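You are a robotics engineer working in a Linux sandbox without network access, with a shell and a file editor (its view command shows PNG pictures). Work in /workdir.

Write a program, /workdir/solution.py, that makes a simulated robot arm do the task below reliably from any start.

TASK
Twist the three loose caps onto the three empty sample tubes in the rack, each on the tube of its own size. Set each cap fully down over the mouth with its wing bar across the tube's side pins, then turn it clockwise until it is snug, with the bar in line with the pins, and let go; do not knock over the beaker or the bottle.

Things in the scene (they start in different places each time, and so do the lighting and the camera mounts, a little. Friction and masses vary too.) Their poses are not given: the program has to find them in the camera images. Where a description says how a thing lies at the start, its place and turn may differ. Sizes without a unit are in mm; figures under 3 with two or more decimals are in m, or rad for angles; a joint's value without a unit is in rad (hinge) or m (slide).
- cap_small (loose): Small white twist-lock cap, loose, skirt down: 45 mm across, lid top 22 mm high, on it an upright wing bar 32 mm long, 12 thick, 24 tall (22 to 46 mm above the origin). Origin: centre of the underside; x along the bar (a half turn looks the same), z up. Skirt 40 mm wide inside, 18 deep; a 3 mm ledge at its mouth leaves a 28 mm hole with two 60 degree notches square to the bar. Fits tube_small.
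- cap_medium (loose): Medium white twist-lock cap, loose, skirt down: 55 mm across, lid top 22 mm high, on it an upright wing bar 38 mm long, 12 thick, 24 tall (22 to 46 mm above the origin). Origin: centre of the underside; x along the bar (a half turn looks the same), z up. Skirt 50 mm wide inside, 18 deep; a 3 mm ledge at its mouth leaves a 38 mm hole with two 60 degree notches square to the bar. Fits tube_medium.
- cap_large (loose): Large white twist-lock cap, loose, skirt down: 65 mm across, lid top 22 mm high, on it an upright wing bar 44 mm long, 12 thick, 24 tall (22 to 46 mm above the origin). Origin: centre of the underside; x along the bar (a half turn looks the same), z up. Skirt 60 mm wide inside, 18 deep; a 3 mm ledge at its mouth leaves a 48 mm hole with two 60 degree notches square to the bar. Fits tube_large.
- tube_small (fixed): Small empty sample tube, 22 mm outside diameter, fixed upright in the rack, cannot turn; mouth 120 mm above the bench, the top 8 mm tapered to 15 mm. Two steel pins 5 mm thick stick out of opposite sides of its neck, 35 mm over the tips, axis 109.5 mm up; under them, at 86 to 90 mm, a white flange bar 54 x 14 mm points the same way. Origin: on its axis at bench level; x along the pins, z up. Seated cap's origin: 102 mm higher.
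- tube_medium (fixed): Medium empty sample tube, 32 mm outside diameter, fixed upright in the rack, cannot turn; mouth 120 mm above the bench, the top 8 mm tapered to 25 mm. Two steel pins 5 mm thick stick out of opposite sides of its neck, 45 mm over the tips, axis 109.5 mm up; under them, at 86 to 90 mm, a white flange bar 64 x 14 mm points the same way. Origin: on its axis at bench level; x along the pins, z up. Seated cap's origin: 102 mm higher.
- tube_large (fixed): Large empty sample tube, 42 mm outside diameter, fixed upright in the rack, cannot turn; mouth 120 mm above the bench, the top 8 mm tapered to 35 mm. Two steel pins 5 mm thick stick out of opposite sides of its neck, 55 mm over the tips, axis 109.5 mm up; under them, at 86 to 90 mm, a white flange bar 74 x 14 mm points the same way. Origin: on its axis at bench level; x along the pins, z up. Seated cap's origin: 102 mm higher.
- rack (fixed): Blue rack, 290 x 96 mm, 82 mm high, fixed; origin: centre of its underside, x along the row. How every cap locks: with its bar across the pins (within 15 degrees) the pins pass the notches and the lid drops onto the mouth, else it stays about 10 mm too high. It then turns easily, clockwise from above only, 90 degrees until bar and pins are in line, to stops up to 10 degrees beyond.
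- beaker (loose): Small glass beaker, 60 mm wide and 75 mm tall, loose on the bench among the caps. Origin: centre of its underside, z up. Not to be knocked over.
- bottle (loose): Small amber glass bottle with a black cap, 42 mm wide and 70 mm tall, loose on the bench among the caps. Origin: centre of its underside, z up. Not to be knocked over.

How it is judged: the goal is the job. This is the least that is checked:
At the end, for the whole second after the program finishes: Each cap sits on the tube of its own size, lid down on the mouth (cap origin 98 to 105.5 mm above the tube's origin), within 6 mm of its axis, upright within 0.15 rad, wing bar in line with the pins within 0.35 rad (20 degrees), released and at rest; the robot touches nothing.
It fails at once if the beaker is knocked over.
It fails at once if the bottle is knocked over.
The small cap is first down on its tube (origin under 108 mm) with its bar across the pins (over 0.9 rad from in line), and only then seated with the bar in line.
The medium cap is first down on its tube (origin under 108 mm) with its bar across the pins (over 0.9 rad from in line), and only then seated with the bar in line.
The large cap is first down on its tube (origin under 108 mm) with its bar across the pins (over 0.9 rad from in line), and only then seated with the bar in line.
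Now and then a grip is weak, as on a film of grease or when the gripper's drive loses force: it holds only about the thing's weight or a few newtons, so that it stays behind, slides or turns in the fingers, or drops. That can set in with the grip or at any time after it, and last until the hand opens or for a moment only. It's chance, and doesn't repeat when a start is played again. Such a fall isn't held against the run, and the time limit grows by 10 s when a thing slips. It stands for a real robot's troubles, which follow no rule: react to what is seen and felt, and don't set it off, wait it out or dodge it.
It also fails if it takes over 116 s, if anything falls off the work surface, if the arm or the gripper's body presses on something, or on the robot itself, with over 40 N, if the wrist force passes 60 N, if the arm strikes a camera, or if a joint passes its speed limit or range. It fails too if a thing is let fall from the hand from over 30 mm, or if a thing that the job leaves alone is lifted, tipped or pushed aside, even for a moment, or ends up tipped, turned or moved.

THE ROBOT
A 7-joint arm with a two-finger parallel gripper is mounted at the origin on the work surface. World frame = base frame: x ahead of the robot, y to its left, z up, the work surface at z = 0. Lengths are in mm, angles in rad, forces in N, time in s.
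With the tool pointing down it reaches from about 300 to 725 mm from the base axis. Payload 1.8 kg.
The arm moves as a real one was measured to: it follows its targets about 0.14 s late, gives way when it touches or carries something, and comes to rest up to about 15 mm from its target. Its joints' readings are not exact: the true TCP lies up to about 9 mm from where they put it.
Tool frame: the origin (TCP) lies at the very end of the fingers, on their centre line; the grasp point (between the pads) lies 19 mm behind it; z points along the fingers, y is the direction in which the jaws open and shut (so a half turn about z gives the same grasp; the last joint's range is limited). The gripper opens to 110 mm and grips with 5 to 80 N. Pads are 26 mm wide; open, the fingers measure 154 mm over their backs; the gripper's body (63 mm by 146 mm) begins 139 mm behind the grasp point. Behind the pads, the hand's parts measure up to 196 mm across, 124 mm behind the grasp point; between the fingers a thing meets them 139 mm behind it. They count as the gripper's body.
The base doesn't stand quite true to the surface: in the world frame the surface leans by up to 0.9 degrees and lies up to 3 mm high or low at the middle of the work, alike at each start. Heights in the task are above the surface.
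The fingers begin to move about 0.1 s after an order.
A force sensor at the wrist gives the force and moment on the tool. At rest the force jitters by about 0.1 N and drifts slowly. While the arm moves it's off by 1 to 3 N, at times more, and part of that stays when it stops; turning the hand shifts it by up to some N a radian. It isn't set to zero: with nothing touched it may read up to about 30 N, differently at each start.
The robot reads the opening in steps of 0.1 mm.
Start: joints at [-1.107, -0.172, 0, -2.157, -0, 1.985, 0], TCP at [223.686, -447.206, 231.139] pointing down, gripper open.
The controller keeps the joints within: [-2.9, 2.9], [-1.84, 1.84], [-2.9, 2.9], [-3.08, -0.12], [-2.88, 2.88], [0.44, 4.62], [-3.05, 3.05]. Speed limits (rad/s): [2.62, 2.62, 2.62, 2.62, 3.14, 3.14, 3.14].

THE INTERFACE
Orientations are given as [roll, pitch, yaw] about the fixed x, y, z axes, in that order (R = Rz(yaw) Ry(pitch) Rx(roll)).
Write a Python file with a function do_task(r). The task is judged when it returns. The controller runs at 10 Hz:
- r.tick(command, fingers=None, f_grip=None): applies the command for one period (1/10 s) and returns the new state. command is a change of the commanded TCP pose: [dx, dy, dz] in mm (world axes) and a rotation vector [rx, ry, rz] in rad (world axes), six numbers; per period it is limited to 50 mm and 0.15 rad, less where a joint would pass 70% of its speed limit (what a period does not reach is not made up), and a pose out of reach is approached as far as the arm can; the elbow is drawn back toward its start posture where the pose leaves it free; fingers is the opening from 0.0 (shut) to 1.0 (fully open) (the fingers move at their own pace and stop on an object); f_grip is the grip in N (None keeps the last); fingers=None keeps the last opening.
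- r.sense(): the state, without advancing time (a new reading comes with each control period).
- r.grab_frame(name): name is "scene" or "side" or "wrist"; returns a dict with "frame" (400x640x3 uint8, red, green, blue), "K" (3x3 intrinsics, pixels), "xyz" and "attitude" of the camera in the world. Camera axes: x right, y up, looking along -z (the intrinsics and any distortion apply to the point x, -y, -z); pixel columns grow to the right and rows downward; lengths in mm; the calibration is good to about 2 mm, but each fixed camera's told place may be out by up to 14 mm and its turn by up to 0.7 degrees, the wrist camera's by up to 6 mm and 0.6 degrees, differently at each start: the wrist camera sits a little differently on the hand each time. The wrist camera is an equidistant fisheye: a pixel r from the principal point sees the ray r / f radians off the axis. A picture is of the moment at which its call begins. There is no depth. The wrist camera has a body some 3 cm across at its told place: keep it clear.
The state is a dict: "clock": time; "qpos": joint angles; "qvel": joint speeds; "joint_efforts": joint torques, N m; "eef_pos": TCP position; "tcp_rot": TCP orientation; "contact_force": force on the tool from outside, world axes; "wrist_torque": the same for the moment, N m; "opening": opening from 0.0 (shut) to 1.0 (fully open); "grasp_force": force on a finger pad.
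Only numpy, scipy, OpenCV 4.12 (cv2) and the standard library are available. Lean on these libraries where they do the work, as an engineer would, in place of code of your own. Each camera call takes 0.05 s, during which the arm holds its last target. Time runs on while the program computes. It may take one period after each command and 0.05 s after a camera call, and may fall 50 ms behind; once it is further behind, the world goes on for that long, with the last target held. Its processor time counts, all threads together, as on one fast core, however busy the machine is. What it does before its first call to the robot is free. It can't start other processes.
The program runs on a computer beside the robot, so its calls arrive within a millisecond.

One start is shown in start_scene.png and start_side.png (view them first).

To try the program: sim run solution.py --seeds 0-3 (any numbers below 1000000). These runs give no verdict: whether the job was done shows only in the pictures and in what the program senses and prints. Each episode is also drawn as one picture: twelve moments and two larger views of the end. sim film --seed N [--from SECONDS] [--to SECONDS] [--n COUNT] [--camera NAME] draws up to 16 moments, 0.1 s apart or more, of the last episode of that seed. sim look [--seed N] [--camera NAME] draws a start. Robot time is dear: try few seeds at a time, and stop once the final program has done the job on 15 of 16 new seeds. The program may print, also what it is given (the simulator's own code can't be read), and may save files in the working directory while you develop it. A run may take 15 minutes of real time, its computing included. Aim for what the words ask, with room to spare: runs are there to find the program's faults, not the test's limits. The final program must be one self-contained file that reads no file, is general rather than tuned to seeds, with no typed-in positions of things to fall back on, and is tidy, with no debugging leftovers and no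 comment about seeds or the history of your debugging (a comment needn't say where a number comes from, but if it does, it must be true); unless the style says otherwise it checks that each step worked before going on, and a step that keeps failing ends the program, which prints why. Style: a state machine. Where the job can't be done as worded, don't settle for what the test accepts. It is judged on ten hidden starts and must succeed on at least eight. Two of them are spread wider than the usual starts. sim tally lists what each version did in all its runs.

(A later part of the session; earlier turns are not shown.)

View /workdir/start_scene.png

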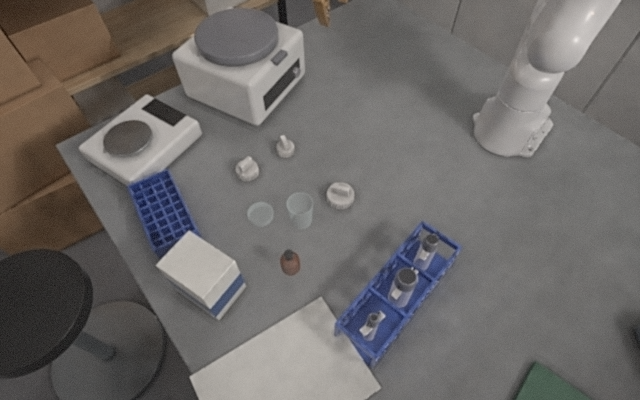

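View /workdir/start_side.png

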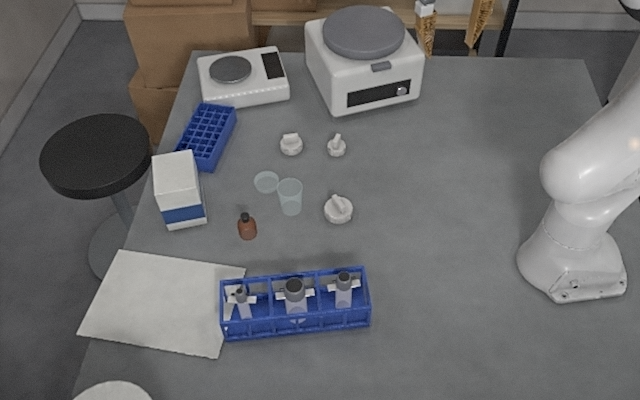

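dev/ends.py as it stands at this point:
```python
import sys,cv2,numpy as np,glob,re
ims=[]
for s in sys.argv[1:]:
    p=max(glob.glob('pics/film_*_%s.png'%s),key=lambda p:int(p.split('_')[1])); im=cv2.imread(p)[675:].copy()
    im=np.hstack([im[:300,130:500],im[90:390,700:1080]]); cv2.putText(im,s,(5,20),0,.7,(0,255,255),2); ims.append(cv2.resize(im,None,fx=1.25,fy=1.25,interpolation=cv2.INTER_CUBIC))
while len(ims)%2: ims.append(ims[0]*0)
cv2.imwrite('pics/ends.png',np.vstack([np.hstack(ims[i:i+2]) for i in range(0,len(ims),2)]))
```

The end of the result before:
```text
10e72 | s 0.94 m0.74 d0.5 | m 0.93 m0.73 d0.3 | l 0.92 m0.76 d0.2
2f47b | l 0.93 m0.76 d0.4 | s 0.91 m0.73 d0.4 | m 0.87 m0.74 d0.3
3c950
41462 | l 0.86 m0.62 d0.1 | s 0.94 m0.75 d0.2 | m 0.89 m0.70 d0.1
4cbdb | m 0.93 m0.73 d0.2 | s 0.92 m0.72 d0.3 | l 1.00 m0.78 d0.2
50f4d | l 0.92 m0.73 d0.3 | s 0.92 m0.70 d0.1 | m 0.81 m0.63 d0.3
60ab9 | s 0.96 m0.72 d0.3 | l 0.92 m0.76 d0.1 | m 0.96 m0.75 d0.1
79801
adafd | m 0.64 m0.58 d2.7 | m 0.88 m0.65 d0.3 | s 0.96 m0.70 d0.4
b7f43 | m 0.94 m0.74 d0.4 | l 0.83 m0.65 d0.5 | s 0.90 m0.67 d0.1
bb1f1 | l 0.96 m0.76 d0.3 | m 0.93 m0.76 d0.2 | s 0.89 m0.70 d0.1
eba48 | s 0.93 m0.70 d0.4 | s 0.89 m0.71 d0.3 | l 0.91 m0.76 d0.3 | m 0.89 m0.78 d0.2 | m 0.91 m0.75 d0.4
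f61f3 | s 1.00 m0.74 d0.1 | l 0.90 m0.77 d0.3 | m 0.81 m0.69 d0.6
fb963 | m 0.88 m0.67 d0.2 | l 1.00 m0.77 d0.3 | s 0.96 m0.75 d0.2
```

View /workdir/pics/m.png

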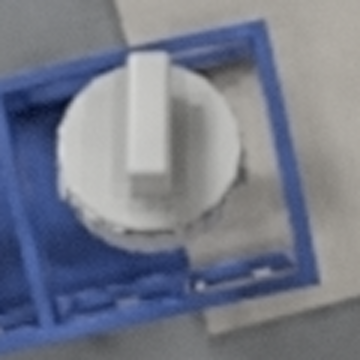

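```bash
cd /workdir; md5sum solution.py; sim run solution.py --seeds 300-303 | grep -v drawn; python3 dev/ends.py 300 301 302 303
```

View /workdir/pics/ends.png

```text
8f9b0ef2905e969acff07712436f1d0b  solution.py
seed 300: ran (68.42 s, 0.12 s of it while the program computed)
  peaks (forces smoothed over 0.04 s; joint_speed as a share of its limit): {'wrist_N': 11.67, 'joint_speed': 0.57}
  printed:
    All three caps are locked on their tubes.
seed 301: ran (65.9 s)
  peaks (forces smoothed over 0.04 s; joint_speed as a share of its limit): {'wrist_N': 12.18, 'joint_speed': 0.61}
  printed:
    All three caps are locked on their tubes.
seed 302: ran (65.0 s)
  peaks (forces smoothed over 0.04 s; joint_speed as a share of its limit): {'wrist_N': 12.01, 'joint_speed': 0.61}
  printed:
    All three caps are locked on their tubes.
seed 303: ran (75.9 s)
  peaks (forces smoothed over 0.04 s; joint_speed as a share of its limit): {'wrist_N': 10.95, 'joint_speed': 0.53}
  printed:
    13.9 s: medium cap: the grip has gone weak; next: PUT_BACK
    57.9 s: large cap: the jaws did not close firmly on the bar; next: AIM
    All three caps are locked on their tubes.
4 run
```

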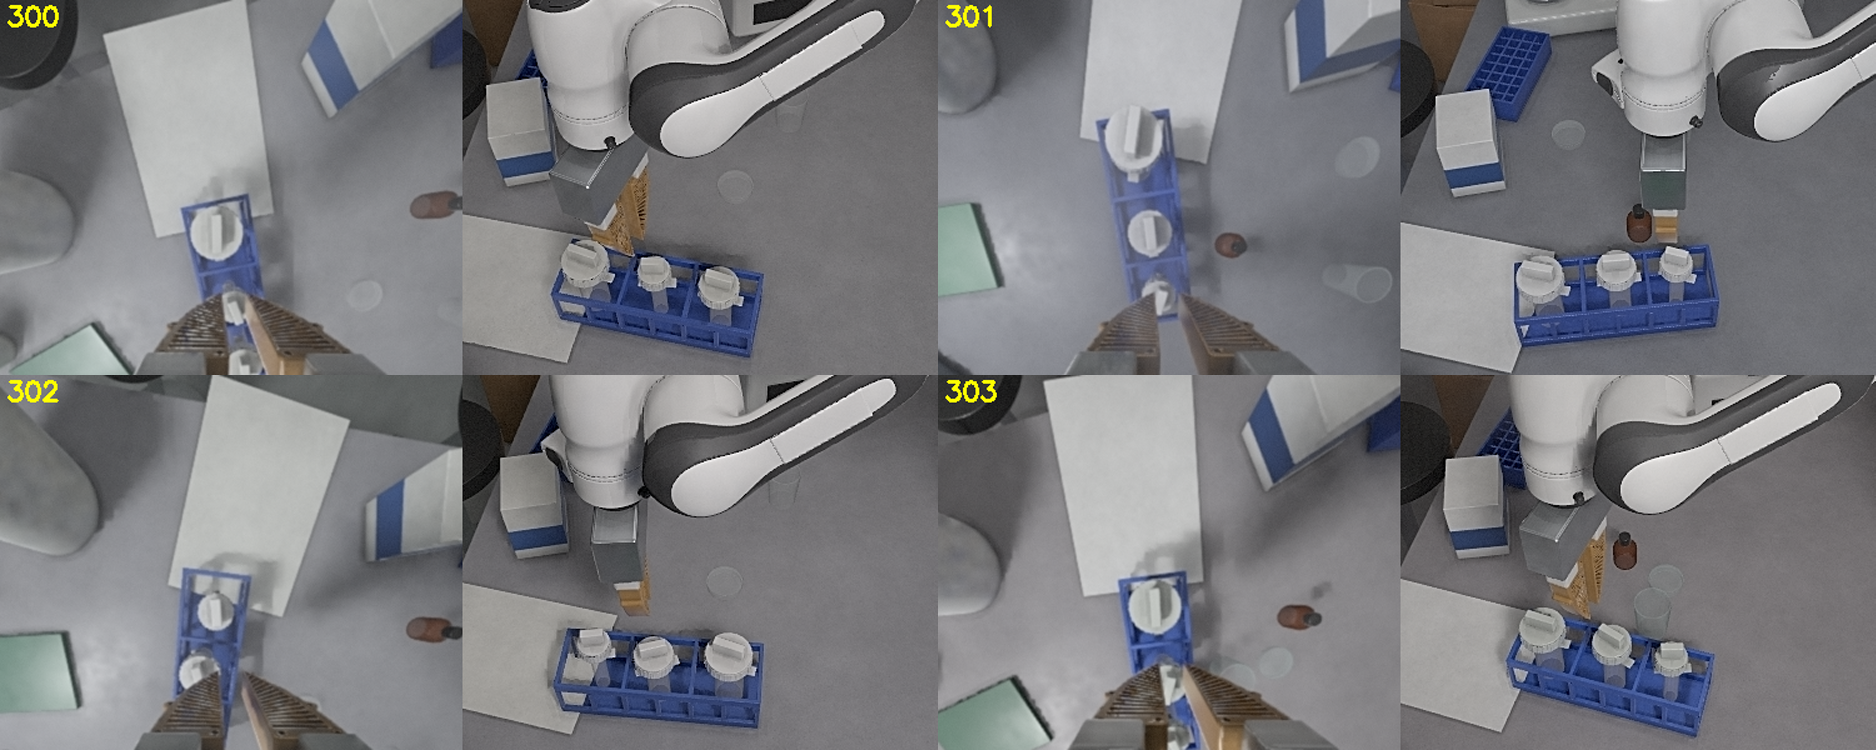

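```bash
cd /workdir && md5sum solution.py && sim run solution.py --seeds 304-307 | grep -v drawn; python3 dev/ends.py 304 305 306 307
```

```bash
cd /workdir && cat solution.py
```

```text
8f9b0ef2905e969acff07712436f1d0b  solution.py
seed 304: ran (64.01 s, 0.11 s of it while the program computed)
  peaks (forces smoothed over 0.04 s; joint_speed as a share of its limit): {'wrist_N': 12.2, 'joint_speed': 0.47}
  printed:
    All three caps are locked on their tubes.
seed 305: ran (62.3 s)
  peaks (forces smoothed over 0.04 s; joint_speed as a share of its limit): {'wrist_N': 11.67, 'joint_speed': 0.55}
  printed:
    All three caps are locked on their tubes.
seed 306: ran (65.4 s)
  peaks (forces smoothed over 0.04 s; joint_speed as a share of its limit): {'wrist_N': 13.02, 'joint_speed': 0.54}
  printed:
    All three caps are locked on their tubes.
seed 307: ran (87.35 s)
  peaks (forces smoothed over 0.04 s; joint_speed as a share of its limit): {'wrist_N': 9.97, 'joint_speed': 0.51}
  printed:
    15.4 s: small cap: the grip has gone weak; next: PUT_BACK
    21.2 s: small cap: the grip has gone weak; next: PUT_BACK
    27.4 s: small cap: the grip has gone weak; next: PUT_BACK
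    All three caps are locked on their tubes.
4 run
```

```text
"""Twist three loose caps onto their sample tubes.

The fixed cameras show roughly where things are. The wrist camera, calibrated on the
fingertips, measures each cap and tube from close by, and the wrist sensor feels the
lid, the tube mouth and the end of the turn. `Job` is the state machine.
Lengths are in mm, angles in rad, forces in N and torques in N m.
"""
from collections import Counter, deque
from dataclasses import dataclass
from enum import Enum, auto

import cv2
import numpy as np
from scipy.optimize import least_squares
from scipy.spatial.transform import Rotation

cv2.setNumThreads(1)


@dataclass(frozen=True)
class Size:
    name: str
    cap_radius: float
    bar_length: float
    tube_radius: float
    mouth_radius: float
    flange_length: float


SIZES = (Size("small", 22.5, 32.0, 11.0, 7.5, 54.0),
         Size("medium", 27.5, 38.0, 16.0, 12.5, 64.0),
         Size("large", 32.5, 44.0, 21.0, 17.5, 74.0))
LID_Z, BAR_Z, BAR_WIDTH = 22.0, 46.0, 12.0
CAP_RIBS = 0.4              # a cap's ribbed rim looks this much wider than its radius
MOUTH_Z, SEAT_Z, FLANGE_Z, FLANGE_WIDTH = 120.0, 102.0, 90.0, 14.0
PIN_Z, PIN_LENGTH, PIN_WIDTH = 109.5, 6.5, 5.0
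MOUTH_RIM = 1.9             # width of the bright rim around a tube's dark bore
RACK_LENGTH, RACK_WIDTH, RACK_Z = 290.0, 96.0, 82.0

REACH = (300.0, 725.0)
FULL_OPENING = 110.0
FINGER_CORNER = (12.0, 0.9)  # a fingertip's corner as seen: ahead of the TCP, outside the pad
FINGER_ORANGE = 0.06        # the fingers are more orange than this
GRASP_OPENING = 25.0        # clears the bar, yet keeps the fingers away from the glassware
GRIP_FORCE = 50.0
SURVEY_Z = 260.0
TRAVEL_Z = SEAT_Z + BAR_Z + LID_Z + 20.0   # a held cap clears the capped tubes
LOOK_GAP = 60.0             # fingertips over a lid while it is measured
SEAT_MARGIN = 6.5           # a cap that is not down stays 10 or more too high
TOUCH_FORCE, SEAT_FORCE, SNUG_TORQUE = 5.0, 8.0, 0.25
TORQUE_DRIFT = 0.25         # most that the torque's zero shifts per rad that the hand turns
MAX_TRIES, MAX_LOOKS = 5, 8

UP = np.array([0.0, 0.0, 1.0])
BAR_HEADINGS = np.radians(np.arange(180.0))


# ---------------------------------------------------------------- geometry

def heading(angle):
    """Horizontal unit vector(s) at the given angle(s) from the x axis."""
    return np.stack([np.cos(angle), np.sin(angle), np.zeros_like(angle)], -1)


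def turn_about_z(angle):
    return Rotation.from_euler("z", angle).as_matrix()


def at_height(point, z):
    return np.array([point[0], point[1], z])


def distance_across(a, b):
    return np.hypot(*(a - b)[:2])


def wrap_half_turn(angle, around=0.0):
    """The angle, give or take half turns, that is nearest to `around`."""
    return around + (angle - around + np.pi / 2) % np.pi - np.pi / 2


def plane_grid(centre, half, step):
    """Level square grid of world points; rows run along y and columns along x."""
    ticks = np.arange(-round(half / step), round(half / step) + 1) * step
    x, y = np.meshgrid(ticks, ticks)
    return np.asarray(centre) + np.dstack([x, y, np.zeros_like(x)])


def reach_grid(z, step):
    """Grid over the bench ahead of the robot, and which of its points are about in reach."""
    centre, half = np.array([np.mean(REACH), 0.0, z]), 520.0
    grid = plane_grid(centre, half, step)
    distance = np.hypot(grid[..., 0], grid[..., 1])
    inner = np.abs(grid - centre).max(-1) < half - 70
    return grid, inner & (distance > REACH[0] - 30) & (distance < REACH[1] + 50)


# ---------------------------------------------------------------- vision

@dataclass
class Rack:
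    top: np.ndarray         # centre of the top frame
    yaw: float

    def covers(self, point, margin):
        local = (point - self.top) @ turn_about_z(self.yaw)
        return abs(local[0]) < RACK_LENGTH / 2 + margin and abs(local[1]) < RACK_WIDTH / 2 + margin

    def hides(self, lid, view):
        """Whether what looks like a lid on the bench may be a part of the rack or of its load."""
        return self.covers(lid, 18.0) or any(self.covers(view.along_sight(lid, z), 0.0) for z in (RACK_Z, MOUTH_Z))


@dataclass
class Tube:
    size: Size
    mouth: np.ndarray
    yaw: float              # along the pins

    @property
    def seated_lid(self):
        return self.mouth + (SEAT_Z + LID_Z - MOUTH_Z) * UP


@dataclass
class Cap:
    size: Size
    lid: np.ndarray         # centre of the lid's top
    yaw: float              # along the bar

    @property
    def pick_yaw(self):
        """Hand heading for picking it up that leaves the last joint well inside its range."""
        return wrap_half_turn(self.yaw, np.arctan2(self.lid[1], self.lid[0]) + 0.9)


@dataclass
class Circle:
    centre: np.ndarray
    radius: float
    support: float          # share of the visible rim that lies on an edge


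class View:
    """One picture, as brightness and two colour channels, and the camera that took it."""

    def __init__(self, shot, fisheye, shift=0.0):
        self.fisheye = fisheye
        self.focal, self.centre = shot["K"][0, 0], shot["K"][:2, 2]
        self.pos = np.asarray(shot["xyz"]) + shift
        self.axes = Rotation.from_euler("xyz", shot["attitude"]).as_matrix() * [1, -1, -1]
        red, green, blue = cv2.split(shot["frame"].astype(np.float32) + 8)
        total = red + green + blue
        self.light = np.log(total)
        self.blue = np.minimum((2 * blue - red - green) / total, 0.32)   # capped, so that shade makes no edge
        self.orange = (red - blue) / total

    def project(self, points):
        local = (points - self.pos) @ self.axes
        if self.fisheye:
            off_axis = np.hypot(local[..., 0], local[..., 1]) + 1e-9
            scale = np.arctan2(off_axis, local[..., 2]) / off_axis
        else:
            scale = 1 / np.maximum(local[..., 2], 1e-3)
        return local[..., :2] * scale[..., None] * self.focal + self.centre

    def ray(self, pixel):
        """World direction seen by a pixel of the fisheye."""
        offset = (pixel - self.centre) / self.focal
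        angle = np.linalg.norm(offset)
        return self.axes @ np.append(offset * np.sinc(angle / np.pi), np.cos(angle))

    def sample(self, channel, points):
        """Values of a channel where a two-dimensional array of world points appears."""
        pixels = self.project(points).astype(np.float32)
        return cv2.remap(channel, pixels, None, cv2.INTER_LINEAR, borderMode=cv2.BORDER_REPLICATE)

    def sees(self, points):
        pixels = self.project(points)
        return np.all((pixels > 1) & (pixels < np.array(self.light.shape[::-1]) - 2), -1)

    def along_sight(self, points, z):
        """The points at height z that appear where the given ones do."""
        return self.pos + (points - self.pos) * (z - self.pos[2]) / (points[..., 2:] - self.pos[2])


def blur(image, sigma):
    return cv2.GaussianBlur(image, (0, 0), sigma)


def camera_shift(view, tcp, tool, opening):
    """The wrist camera's real place less its told one, in tool axes, from the fingertips."""
    zoom, half = 4, 20
    across, corners = [], []
    for side in (-1, 1):
        corner = tcp + tool @ [FINGER_CORNER[0], side * (opening / 2 + FINGER_CORNER[1]), 0.0]
        left, top = np.round(view.project(corner)).astype(int) - half
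        window = np.s_[top:top + 2 * half, left:left + 2 * half]
        orange, light = view.orange[window], view.light[window]
        unlike_bench = ((orange - np.median(orange[:6])) / 0.06
                        + np.maximum(np.median(light[:6]) - light, 0) / 0.3)
        mask = cv2.resize(unlike_bench, None, fx=zoom, fy=zoom, interpolation=cv2.INTER_CUBIC) > 1
        if not 0.02 < mask.mean() < 0.6:
            return None
        _, labels, stats, _ = cv2.connectedComponentsWithStats(mask.astype(np.uint8))
        rows, cols = np.nonzero(labels == 1 + stats[1:, cv2.CC_STAT_AREA].argmax())
        tip = np.argsort(rows + 0.6 * side * cols)[:12]
        ray = view.ray((np.array([cols[tip].mean(), rows[tip].mean()]) + 0.5) / zoom - 0.5 + [left, top])
        across.append(np.eye(3) - np.outer(ray, ray))
        corners.append(corner)
    camera = np.linalg.solve(sum(across), sum(a @ corner for a, corner in zip(across, corners)))
    shift = tool.T @ (camera - view.pos)
    return shift if np.abs(shift).max() < 12 else None


def find_edges(view, channel, points, normals, reach):
    """Steepest fall of a channel along each normal: its place, its size, and if it is in sight."""
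    offsets = np.arange(-reach - 1, reach + 1.1, 0.25)
    lines = points[:, None] + offsets[:, None] * normals[:, None]
    profile = view.sample(channel, lines)
    fall = profile[:, :-8] - profile[:, 8:]
    near_peak = np.abs(np.arange(fall.shape[1]) - fall.argmax(1)[:, None]) <= 4
    weight = np.maximum(fall - 0.6 * fall.max(1, keepdims=True), 0) * near_peak + 1e-9
    offset = weight @ offsets[4:-4] / weight.sum(1)
    behind_finger = view.sample(view.orange, lines).max(1) > FINGER_ORANGE
    return points + offset[:, None] * normals, fall.max(1), view.sees(points) & ~behind_finger


def disc_scores(view, channel, guess, radii, reach, step):
    """A grid of centres around a guess, and per radius their scores for a disc high in the channel."""
    kernel = plane_grid(0.0, max(radii) + 2, step)
    margin = len(kernel) // 2
    patch = plane_grid(guess, reach + margin * step, step)
    slope = np.array(np.gradient(blur(view.sample(channel, patch), 0.8)))
    slope *= view.sees(patch) / (np.hypot(*slope) + 0.02 * step)
    distance = np.linalg.norm(kernel, axis=-1) + 1e-6
    scores = []
    for radius in radii:
        ring = np.exp(-0.5 * ((distance - radius) / (0.8 * step)) ** 2)
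        inward = np.float32(-kernel * (ring / ring.sum() / distance)[..., None])
        scores.append(cv2.matchTemplate(slope[0], inward[..., 1], cv2.TM_CCORR)
                      + cv2.matchTemplate(slope[1], inward[..., 0], cv2.TM_CCORR))
    return patch[margin:-margin, margin:-margin], np.array(scores)


def search_circle(view, channel, guess, radii, reach):
    """Centre and radius of the best level disc near a guess that is high in the channel."""
    centres, scores = disc_scores(view, channel, guess, radii, reach, 1.0)
    which, row, col = np.unravel_index(scores.argmax(), scores.shape)
    return centres[row, col], radii[which]


def fit_circle(view, channel, guess, radii, reach):
    """Find a level disc that is high in the channel, and fit a circle to its edge."""
    centre, radius = search_circle(view, channel, guess, radii, reach)
    normals = heading(np.linspace(0, 2 * np.pi, 90, endpoint=False))
    for edge_reach in (2.0, 1.25):
        edge, fall, in_sight = find_edges(view, channel, centre + radius * normals, normals, edge_reach)
        edge = edge[in_sight & (fall > 0.04), :2]
        if len(edge) < len(normals) / 4:
            return Circle(centre, radius, 0.0)
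        fit = least_squares(lambda p: np.hypot(*(edge - p[:2]).T) - p[2], [*centre[:2], radius],
                            loss="cauchy", f_scale=0.4, xtol=1e-5, ftol=1e-4)
        centre, radius = at_height(fit.x, centre[2]), fit.x[2]
    return Circle(centre, radius, np.sum(np.abs(fit.fun) < 0.8) / in_sight.sum())


def bar_scores(view, channel, centre, span, width, contrast):
    """For each of BAR_HEADINGS, a score up to 1 for a level bar through centre that is high in the channel.

    The bar's long edges are looked for over `span`, a range of distances from the centre.
    """
    along, across = heading(BAR_HEADINGS)[:, None], heading(BAR_HEADINGS + np.pi / 2)[:, None]
    spine = centre + np.outer([-1, 1], np.linspace(*span, 10)).reshape(-1, 1) * along
    scores = 0.0
    for side in (-1, 1):
        inside = view.sample(channel, spine + side * (width / 2 - 1.7) * across)
        outside = view.sample(channel, spine + side * (width / 2 + 1.7) * across)
        scores = scores + np.tanh((inside - outside) / contrast).mean(1) / 2
    return scores


def peak_heading(scores):
    near_peak = np.abs(wrap_half_turn(BAR_HEADINGS - BAR_HEADINGS[scores.argmax()])) < 0.3
    weight = np.maximum(scores - 0.75 * scores.max(), 0) * near_peak
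    return np.angle(weight @ np.exp(2j * BAR_HEADINGS)) / 2


def blue_patches(view, grid, step):
    """Bounding rectangles of the blue patches on a grid, as (centre, yaw, length, width)."""
    mask = ((view.sample(view.blue, grid) > 0.2) & view.sees(grid)).astype(np.uint8)
    mask = cv2.morphologyEx(mask, cv2.MORPH_CLOSE, np.ones((3, 3), np.uint8))
    for outline in cv2.findContours(mask, cv2.RETR_EXTERNAL, cv2.CHAIN_APPROX_SIMPLE)[0]:
        (col, row), sides, angle = cv2.minAreaRect(outline)
        yaw = wrap_half_turn(np.radians(angle + 90 * (sides[0] < sides[1])))
        yield grid[0, 0] + step * np.array([col, row, 0.0]), yaw, step * max(sides), step * min(sides)


def spot_rack(views):
    """Rough pose of the rack: the tightest blue patch that can be its outline."""
    step = 3.0
    grid, _ = reach_grid(RACK_Z / 2, step)
    found = [(length * width, Rack(at_height(centre, RACK_Z), yaw))
             for view in views for centre, yaw, length, width in blue_patches(view, grid, step)
             if 0.9 * RACK_LENGTH < length < RACK_LENGTH + RACK_Z
             and 0.9 * RACK_WIDTH < width < RACK_WIDTH + RACK_Z + 20
             and REACH[0] < np.hypot(*centre[:2]) < REACH[1]]
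    return min(found, key=lambda entry: entry[0])[1] if found else None


def measure_rack(view, rough):
    """Pose of the rack's top frame, seen from above; its apparent size gives its height."""
    step = 1.5
    patches = list(blue_patches(view, plane_grid(rough.top, 200.0, step), step))
    if not patches:
        return None
    top, yaw, length, _ = max(patches, key=lambda patch: patch[2] * patch[3])
    if abs(length / RACK_LENGTH - 1) > 0.08:
        return None
    outline, outward = [], []
    for sign in (-1, 1):
        outline += [(x * RACK_LENGTH, sign * RACK_WIDTH / 2, 0) for x in np.linspace(-0.46, 0.46, 30)]
        outline += [(sign * RACK_LENGTH / 2, y * RACK_WIDTH, 0) for y in np.linspace(-0.42, 0.42, 20)]
        outward += [(0, sign, 0)] * 30 + [(sign, 0, 0)] * 20
    outline, outward = np.array(outline), np.array(outward)
    for reach in (7.0, 2.5):
        turn = turn_about_z(yaw)
        edge, fall, in_sight = find_edges(view, view.blue, top + outline @ turn.T, outward @ turn.T, reach)
        good = in_sight & (fall > 0.04)
        if good.mean() < 0.5:
            return None
        rays = (edge[good] - view.pos) / (top[2] - view.pos[2])

        def miss(p):
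            local = (view.pos + rays * (p[2] - view.pos[2]) - p[:3]) @ turn_about_z(p[3])
            return np.sum((local - outline[good]) * outward[good], 1)

        fit = least_squares(miss, [*top, yaw], loss="cauchy", f_scale=reach / 4,
                            x_scale=[1, 1, 1, 0.01], ftol=1e-4)
        top, yaw = fit.x[:3], fit.x[3]
    return Rack(top, yaw)


def measure_tube(view, guess, sizes, reach):
    """The open tube near a guess at its mouth, seen from above."""
< truncated lines 346-628 >
...= {}             # by size
        self.caps = {}              # by size: the loose caps
        self.todo = list(SIZES)
        self.cap = None             # the cap being worked on
        self.offset = 0.0           # from the TCP to its axis, along the bar
        self.patch = None           # how it looked in the fingers when it was grasped
        self.after_grasp = State.LIFT
        self.snug = False           # the end of its turn was felt

    def run(self):
        state = State.LOCATE
        try:
            while state is not State.DONE:
                try:
                    state = getattr(self, state.name.lower())()
                except Dropped:
                    state = self.after_drop()
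            print("All three caps are locked on their tubes.")
        except GiveUp as reason:
            print(f"Giving up: {reason}.")

    def retry(self, state, reason):
        """Count a failure and go on with `state`, unless the same failure keeps coming."""
        if self.cap:
            reason = f"{self.cap.size.name} cap: {reason}"
        self.failures[reason] += 1
        if self.failures[reason] >= MAX_TRIES:
            raise GiveUp(f"{reason}, {MAX_TRIES} times")
        print(f"{self.arm.state['clock']:.1f} s: {reason}; next: {state.name}")
        return state

    def after_drop(self):
        """The cap has left the fingers: it is on its tube if the hand was over that, else on the bench."""
        self.arm.holding, self.arm.fingers, self.snug = False, GRASP_OPENING, False
        if distance_across(self.arm.pos, self.tube.mouth) < 20:
            return self.retry(State.INSPECT, "it slipped out of the fingers over its tube")
        return self.lose_cap("it slipped out of the fingers")

    def lose_cap(self, reason):
        """Forget where the present cap was, and look for it afresh."""
        self.caps.pop(self.cap.size, None)
        self.spots, self.searched = [at_height(self.arm.pos, LID_Z)], []
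        return self.retry(State.FIND_CAPS, reason)

    @property
    def tube(self):
        return self.tubes[self.cap.size]

    @property
    def bench_z(self):
        return self.rack.top[2] - RACK_Z

    @property
    def travel_z(self):
        return self.bench_z + TRAVEL_Z

    # -- the states

    def locate(self):
        """Calibrate the wrist camera, and see roughly where the rack and the caps are."""
        arm = self.arm
        shift = camera_shift(arm.look(), arm.pos, arm.tool, arm.opening)
        if shift is None:
            arm.move(arm.goal, arm.goal_yaw + 0.3)
            arm.settle()
            return self.retry(State.LOCATE, "the wrist camera does not show the fingertips")
        views = [arm.look("scene"), arm.look("side")]
        self.rack = spot_rack(views)
        if self.rack is None:
            return self.retry(State.LOCATE, "the rack is not in sight")
        arm.camera_shift, arm.fingers = shift, GRASP_OPENING
        self.spots = spot_caps_afar(views, self.rack)
        return State.FIND_CAPS

    def find_caps(self):
        """Look down on the likely spots until every cap still to do is known."""
        arm = self.arm
        self.spots = self.unexplored(self.spots)
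        if not self.spots:
            self.spots = spot_caps_afar([arm.look("scene"), arm.look("side")], self.rack)
            return self.retry(State.FIND_CAPS, "a cap is not to be seen upright on the bench")
        target = self.spots[0] if self.searched or self.tubes else np.median(self.spots[:3], 0)
        arm.rise(self.travel_z)
        yaw = np.arctan2(target[1], target[0])
        arm.move(arm.place_to_see(target, yaw, SURVEY_Z), yaw)
        arm.settle()
        view = arm.look()
        for spot in spot_caps_below(view, self.rack) + self.spots:
            cap = measure_cap(view, spot, SIZES, 25.0) if self.unexplored([spot]) else None
            if cap and cap.size in self.todo and not self.rack.hides(cap.lid, view):
                self.caps.setdefault(cap.size, cap)
            if len(self.caps) == len(self.todo):
                return State.CHOOSE if self.tubes else State.FIND_TUBES
        self.searched.append(target)
        if len(self.searched) > MAX_LOOKS:
            raise GiveUp("a cap is not to be seen upright on the bench")
        return State.FIND_CAPS

    def find_tubes(self):
        """Measure the rack, and look down into each of its three cells."""
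        arm = self.arm
        yaw = self.rack.yaw + np.pi / 2 - 0.2 * sum(self.failures.values())    # a new view for each try
        tubes = {}
        for cell in (0, 1, -1):
            along = cell * 0.32 * RACK_LENGTH * heading(self.rack.yaw)
            arm.move(arm.place_to_see(self.rack.top + along, yaw, self.travel_z), yaw)
            arm.settle()
            view = arm.look()
            if cell == 0:
                rack = measure_rack(view, self.rack)
                if rack is None:
                    return self.retry(State.FIND_TUBES, "the rack's outline is unclear")
                self.rack = rack
            tube = measure_tube(view, self.rack.top + along + (MOUTH_Z - RACK_Z) * UP, SIZES, 16.0)
            if tube:
                tubes[tube.size] = tube
        if len(tubes) < len(SIZES):
            return self.retry(State.FIND_TUBES, "the three tubes cannot be told apart")
        self.tubes = tubes
        return State.CHOOSE

    def choose(self):
        """Take the nearest cap next."""
        if not self.todo:
            return State.DONE
        self.cap = min(self.caps.values(), key=lambda cap: distance_across(cap.lid, self.arm.pos))
        self.after_grasp, self.snug = State.LIFT, False
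        return State.AIM

    def aim(self):
        """Hover just over the cap, jaws square to its bar, and measure it closely."""
        arm, cap = self.arm, self.cap
        if self.after_grasp is State.LIFT:
            lid, yaw = at_height(cap.lid, self.bench_z + LID_Z), cap.pick_yaw
        else:
            lid, yaw = cap.lid, wrap_half_turn(cap.yaw, self.tube.yaw + np.pi / 4)
        arm.fingers = GRASP_OPENING
        if distance_across(arm.goal, lid) > 15:
            arm.rise(self.travel_z)
            arm.move(at_height(lid, self.travel_z), yaw)
        arm.move(lid + LOOK_GAP * UP, yaw, learn=True)
        arm.settle()
        seen = measure_cap(arm.look(), lid, [cap.size], 15.0, cap.yaw)
        if seen is None:
            return self.lose_cap("it is not where it was seen")
        self.cap = seen
        return State.GRASP

    def grasp(self):
        """Lower the fingertips onto the lid, and close them on the bar."""
        arm, cap = self.arm, self.cap
        arm.move(at_height(cap.lid, arm.goal[2] - 8), wrap_half_turn(cap.yaw, arm.goal_yaw))
        touched = arm.feel_down(cap.lid[2] + BAR_Z - LID_Z + 2, cap.lid[2] - 12, TOUCH_FORCE)
        arm.lean(2.0)
        if not touched or arm.pos[2] > cap.lid[2] + 12:
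            return self.let_go("the fingertips did not land on the lid")
        arm.set_fingers(0.0)
        if self.grip_is_weak():
            return self.let_go("the jaws did not close firmly on the bar")
        view, ahead = arm.look(), arm.tool[:, 0]
        expected = (cap.lid - arm.pos) @ ahead
        seen, score = measure_held_cap(view, cap.size, arm.pos, ahead, expected, 3.5)
        self.offset = (expected + seen) / 2 if score > 0.4 else expected
        self.patch = held_cap_patch(view, cap.size, arm.pos + self.offset * ahead, arm.tool)
        arm.holding = True
        return self.after_grasp

    def lift(self):
        """Raise the cap a little, and see that it comes along before going higher."""
        arm, margin = self.arm, 6.0
        arm.move(arm.goal + 26 * UP, abort=self.grip_is_weak)
        arm.hold(2)
        view = arm.look()
        patch = held_cap_patch(view, self.cap.size, arm.pos + self.offset * arm.tool[:, 0], arm.tool, margin)
        likeness = cv2.matchTemplate(patch, self.patch, cv2.TM_CCOEFF_NORMED)[0]
        shift = np.linspace(-margin, margin, len(likeness))[likeness.argmax()]
        if abs(shift) > 0.75 or likeness.max() < 0.6:
            return self.retry(State.PUT_BACK, "it slips in the fingers")
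        arm.rise(self.travel_z, abort=self.grip_is_weak)
        if self.grip_is_weak():
            return self.retry(State.PUT_BACK, "the grip has gone weak")
        return State.CARRY

    def put_back(self):
        """Set the cap down where it was picked up, to grasp it anew."""
        arm, home = self.arm, self.caps[self.cap.size]
        lid = at_height(home.lid, self.bench_z + LID_Z)
        if distance_across(arm.goal, lid) > 20:
            yaw = home.pick_yaw
            arm.move(at_height(lid - self.offset * heading(yaw), self.travel_z), yaw, speed=20.0)
            arm.settle()
        arm.move(at_height(arm.goal, min(arm.pos[2], lid[2] + 35)), learn=True)
        arm.hold(1)
        arm.feel_down(lid[2] + LOOK_GAP, lid[2] - 12, TOUCH_FORCE)
        arm.lean(0.0)
        arm.set_fingers(GRASP_OPENING)
        self.cap, self.after_grasp = home, State.LIFT
        return State.AIM

    def carry(self):
        """Bring the cap beside its tube, bar across the pins, and look at both once more."""
        arm = self.arm
        yaw = wrap_half_turn(self.tube.yaw + np.pi / 2, np.pi / 2)
        arm.move(arm.place_to_see(self.tube.mouth, yaw, self.travel_z), yaw, speed=20.0)
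        arm.settle()
        view = arm.look()
        size = self.cap.size
        self.tubes[size] = measure_tube(view, self.tube.mouth, [size], 12.0) or self.tube
        in_place, anywhere = (measure_held_cap(view, size, arm.pos, arm.tool[:, 0], self.offset, reach)[1]
                              for reach in (3.0, 9.0))
        if anywhere > in_place + 0.13:
            return self.retry(State.PUT_BACK, "it has shifted in the fingers")
        return State.INSERT

    def insert(self):
        """Lower the cap over the mouth until its lid rests there."""
        arm, tube = self.arm, self.tube
        yaw = wrap_half_turn(tube.yaw + np.pi / 2, arm.goal_yaw)
        seat = tube.seated_lid - self.offset * heading(yaw)
        arm.move(at_height(seat, self.travel_z), yaw)
        arm.hold(1)
        arm.feel_down(seat[2] + MOUTH_Z - SEAT_Z + 3, seat[2] - 10, SEAT_FORCE)
        return State.TWIST if self.is_down() else self.retry(State.WORK_DOWN, "it stopped short of its seat")

    def work_down(self):
        """Rub the cap around to free it. If it is then nearly down, the turn will tell if it locks."""
        arm = self.arm
        centre, yaw = arm.goal, arm.goal_yaw
        for phase in np.linspace(0, 4 * np.pi, 20):
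            arm.step(centre + 8 * np.sin(phase / 4) * heading(phase), yaw + 0.12 * np.sin(1.5 * phase))
        arm.hold(2)
        if -SEAT_MARGIN < self.height_over_seat() < 2 * SEAT_MARGIN:
            return State.TWIST
        return self.retry(State.UNSEAT, "it will not go down over the mouth")

    def twist(self):
        """Turn the cap clockwise until it is snug, and let go."""
        arm = self.arm
        in_line = wrap_half_turn(self.tube.yaw, arm.goal_yaw - np.pi / 4)
        stopped = self.turn_cap(in_line, in_line - 0.5)
        self.snug = stopped and arm.yaw < in_line + 0.15
        if not self.snug and not self.is_down():
            return self.retry(State.UNSEAT, "it turns on top of the pins")
        arm.relax()
        arm.set_fingers(GRASP_OPENING)
        return State.INSPECT

    def inspect(self):
        """Back off, and see that the cap is down on its tube with the bar in line."""
        arm, tube = self.arm, self.tube
        arm.rise(self.travel_z)
        arm.move(arm.place_to_see(tube.mouth, arm.goal_yaw, self.travel_z))
        arm.settle()
        view = arm.look()
        seen = measure_cap_on_tube(view, tube)
        if seen is None:
            if measure_tube(view, tube.mouth, [tube.size], 12.0):
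                return self.lose_cap("it is not on its tube")
            arm.move(arm.goal, arm.goal_yaw + 0.3)
            return self.retry(State.INSPECT, "it is not seen clearly on its tube")
        self.cap = seen
        if not self.snug and seen.lid[2] > tube.seated_lid[2] + SEAT_MARGIN:
            self.after_grasp = State.UNSEAT
            return self.retry(State.AIM, "it rides on top of the pins")
        if not self.snug or abs(wrap_half_turn(seen.yaw - tube.yaw)) > 0.28:
            self.after_grasp = State.TWIST
            return self.retry(State.AIM, "it is not snug and in line yet")
        self.todo.remove(tube.size)
        del self.caps[tube.size]
        self.cap = None
        return State.CHOOSE

    def unseat(self):
        """Turn a cap that missed the pins back across them, and lift it for another try."""
        arm = self.arm
        across = wrap_half_turn(self.tube.yaw + np.pi / 2, arm.goal_yaw + np.pi / 3)
        self.turn_cap(across, across)
        arm.relax()
        if self.grip_is_weak():
            arm.set_fingers(GRASP_OPENING)
            return self.retry(State.INSPECT, "the grip is too weak to lift it")
        arm.move(arm.goal + 34 * UP)
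        arm.hold(2)
        if arm.goal[2] - arm.pos[2] > 22:
            arm.relax()
            return self.retry(State.TWIST, "the pins hold it after all")
        arm.rise(self.travel_z)
        return State.PUT_BACK

    # -- shared by the states

    def unexplored(self, spots):
        known = self.searched + [cap.lid for cap in self.caps.values()]
        return [spot for spot in spots if all(distance_across(spot, place) > 30 for place in known)]

    def grip_is_weak(self):
        on_bar = BAR_WIDTH / 2 < self.arm.opening < BAR_WIDTH + 3
        return not on_bar or self.arm.state["grasp_force"] < GRIP_FORCE / 2

    def height_over_seat(self):
        return self.arm.pos[2] - self.tube.seated_lid[2]

    def is_down(self):
        return abs(self.height_over_seat()) < SEAT_MARGIN

    def turn_cap(self, slow_yaw, last_yaw):
        """Turn the held cap about its axis, pressing lightly. Return whether a stop was felt."""
        arm = self.arm
        arm.lean(8.0)
        zero = arm.wrench[5]
        axis = arm.goal + self.offset * heading(arm.goal_yaw)
        sense = np.sign(last_yaw - arm.goal_yaw)
        while sense * (last_yaw - arm.goal_yaw) > 0 and arm.opening < BAR_WIDTH + 3:
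            stride = np.clip(sense * (slow_yaw - arm.goal_yaw) / 2.5, 0.025, 0.1)
            yaw = arm.goal_yaw + sense * stride
            arm.step(axis - self.offset * heading(yaw), yaw)
            torque = arm.wrench[5] - zero
            if -sense * torque > SNUG_TORQUE:
                return True
            zero += np.clip(torque, -TORQUE_DRIFT * stride, TORQUE_DRIFT * stride)
        return False

    def let_go(self, reason):
        """Open the hand over the standing cap, and start again from a fresh look at it."""
        self.arm.set_fingers(GRASP_OPENING)
        return self.retry(State.AIM, reason)


def do_task(r):
    Job(r).run()
```

View /workdir/pics/ends.png

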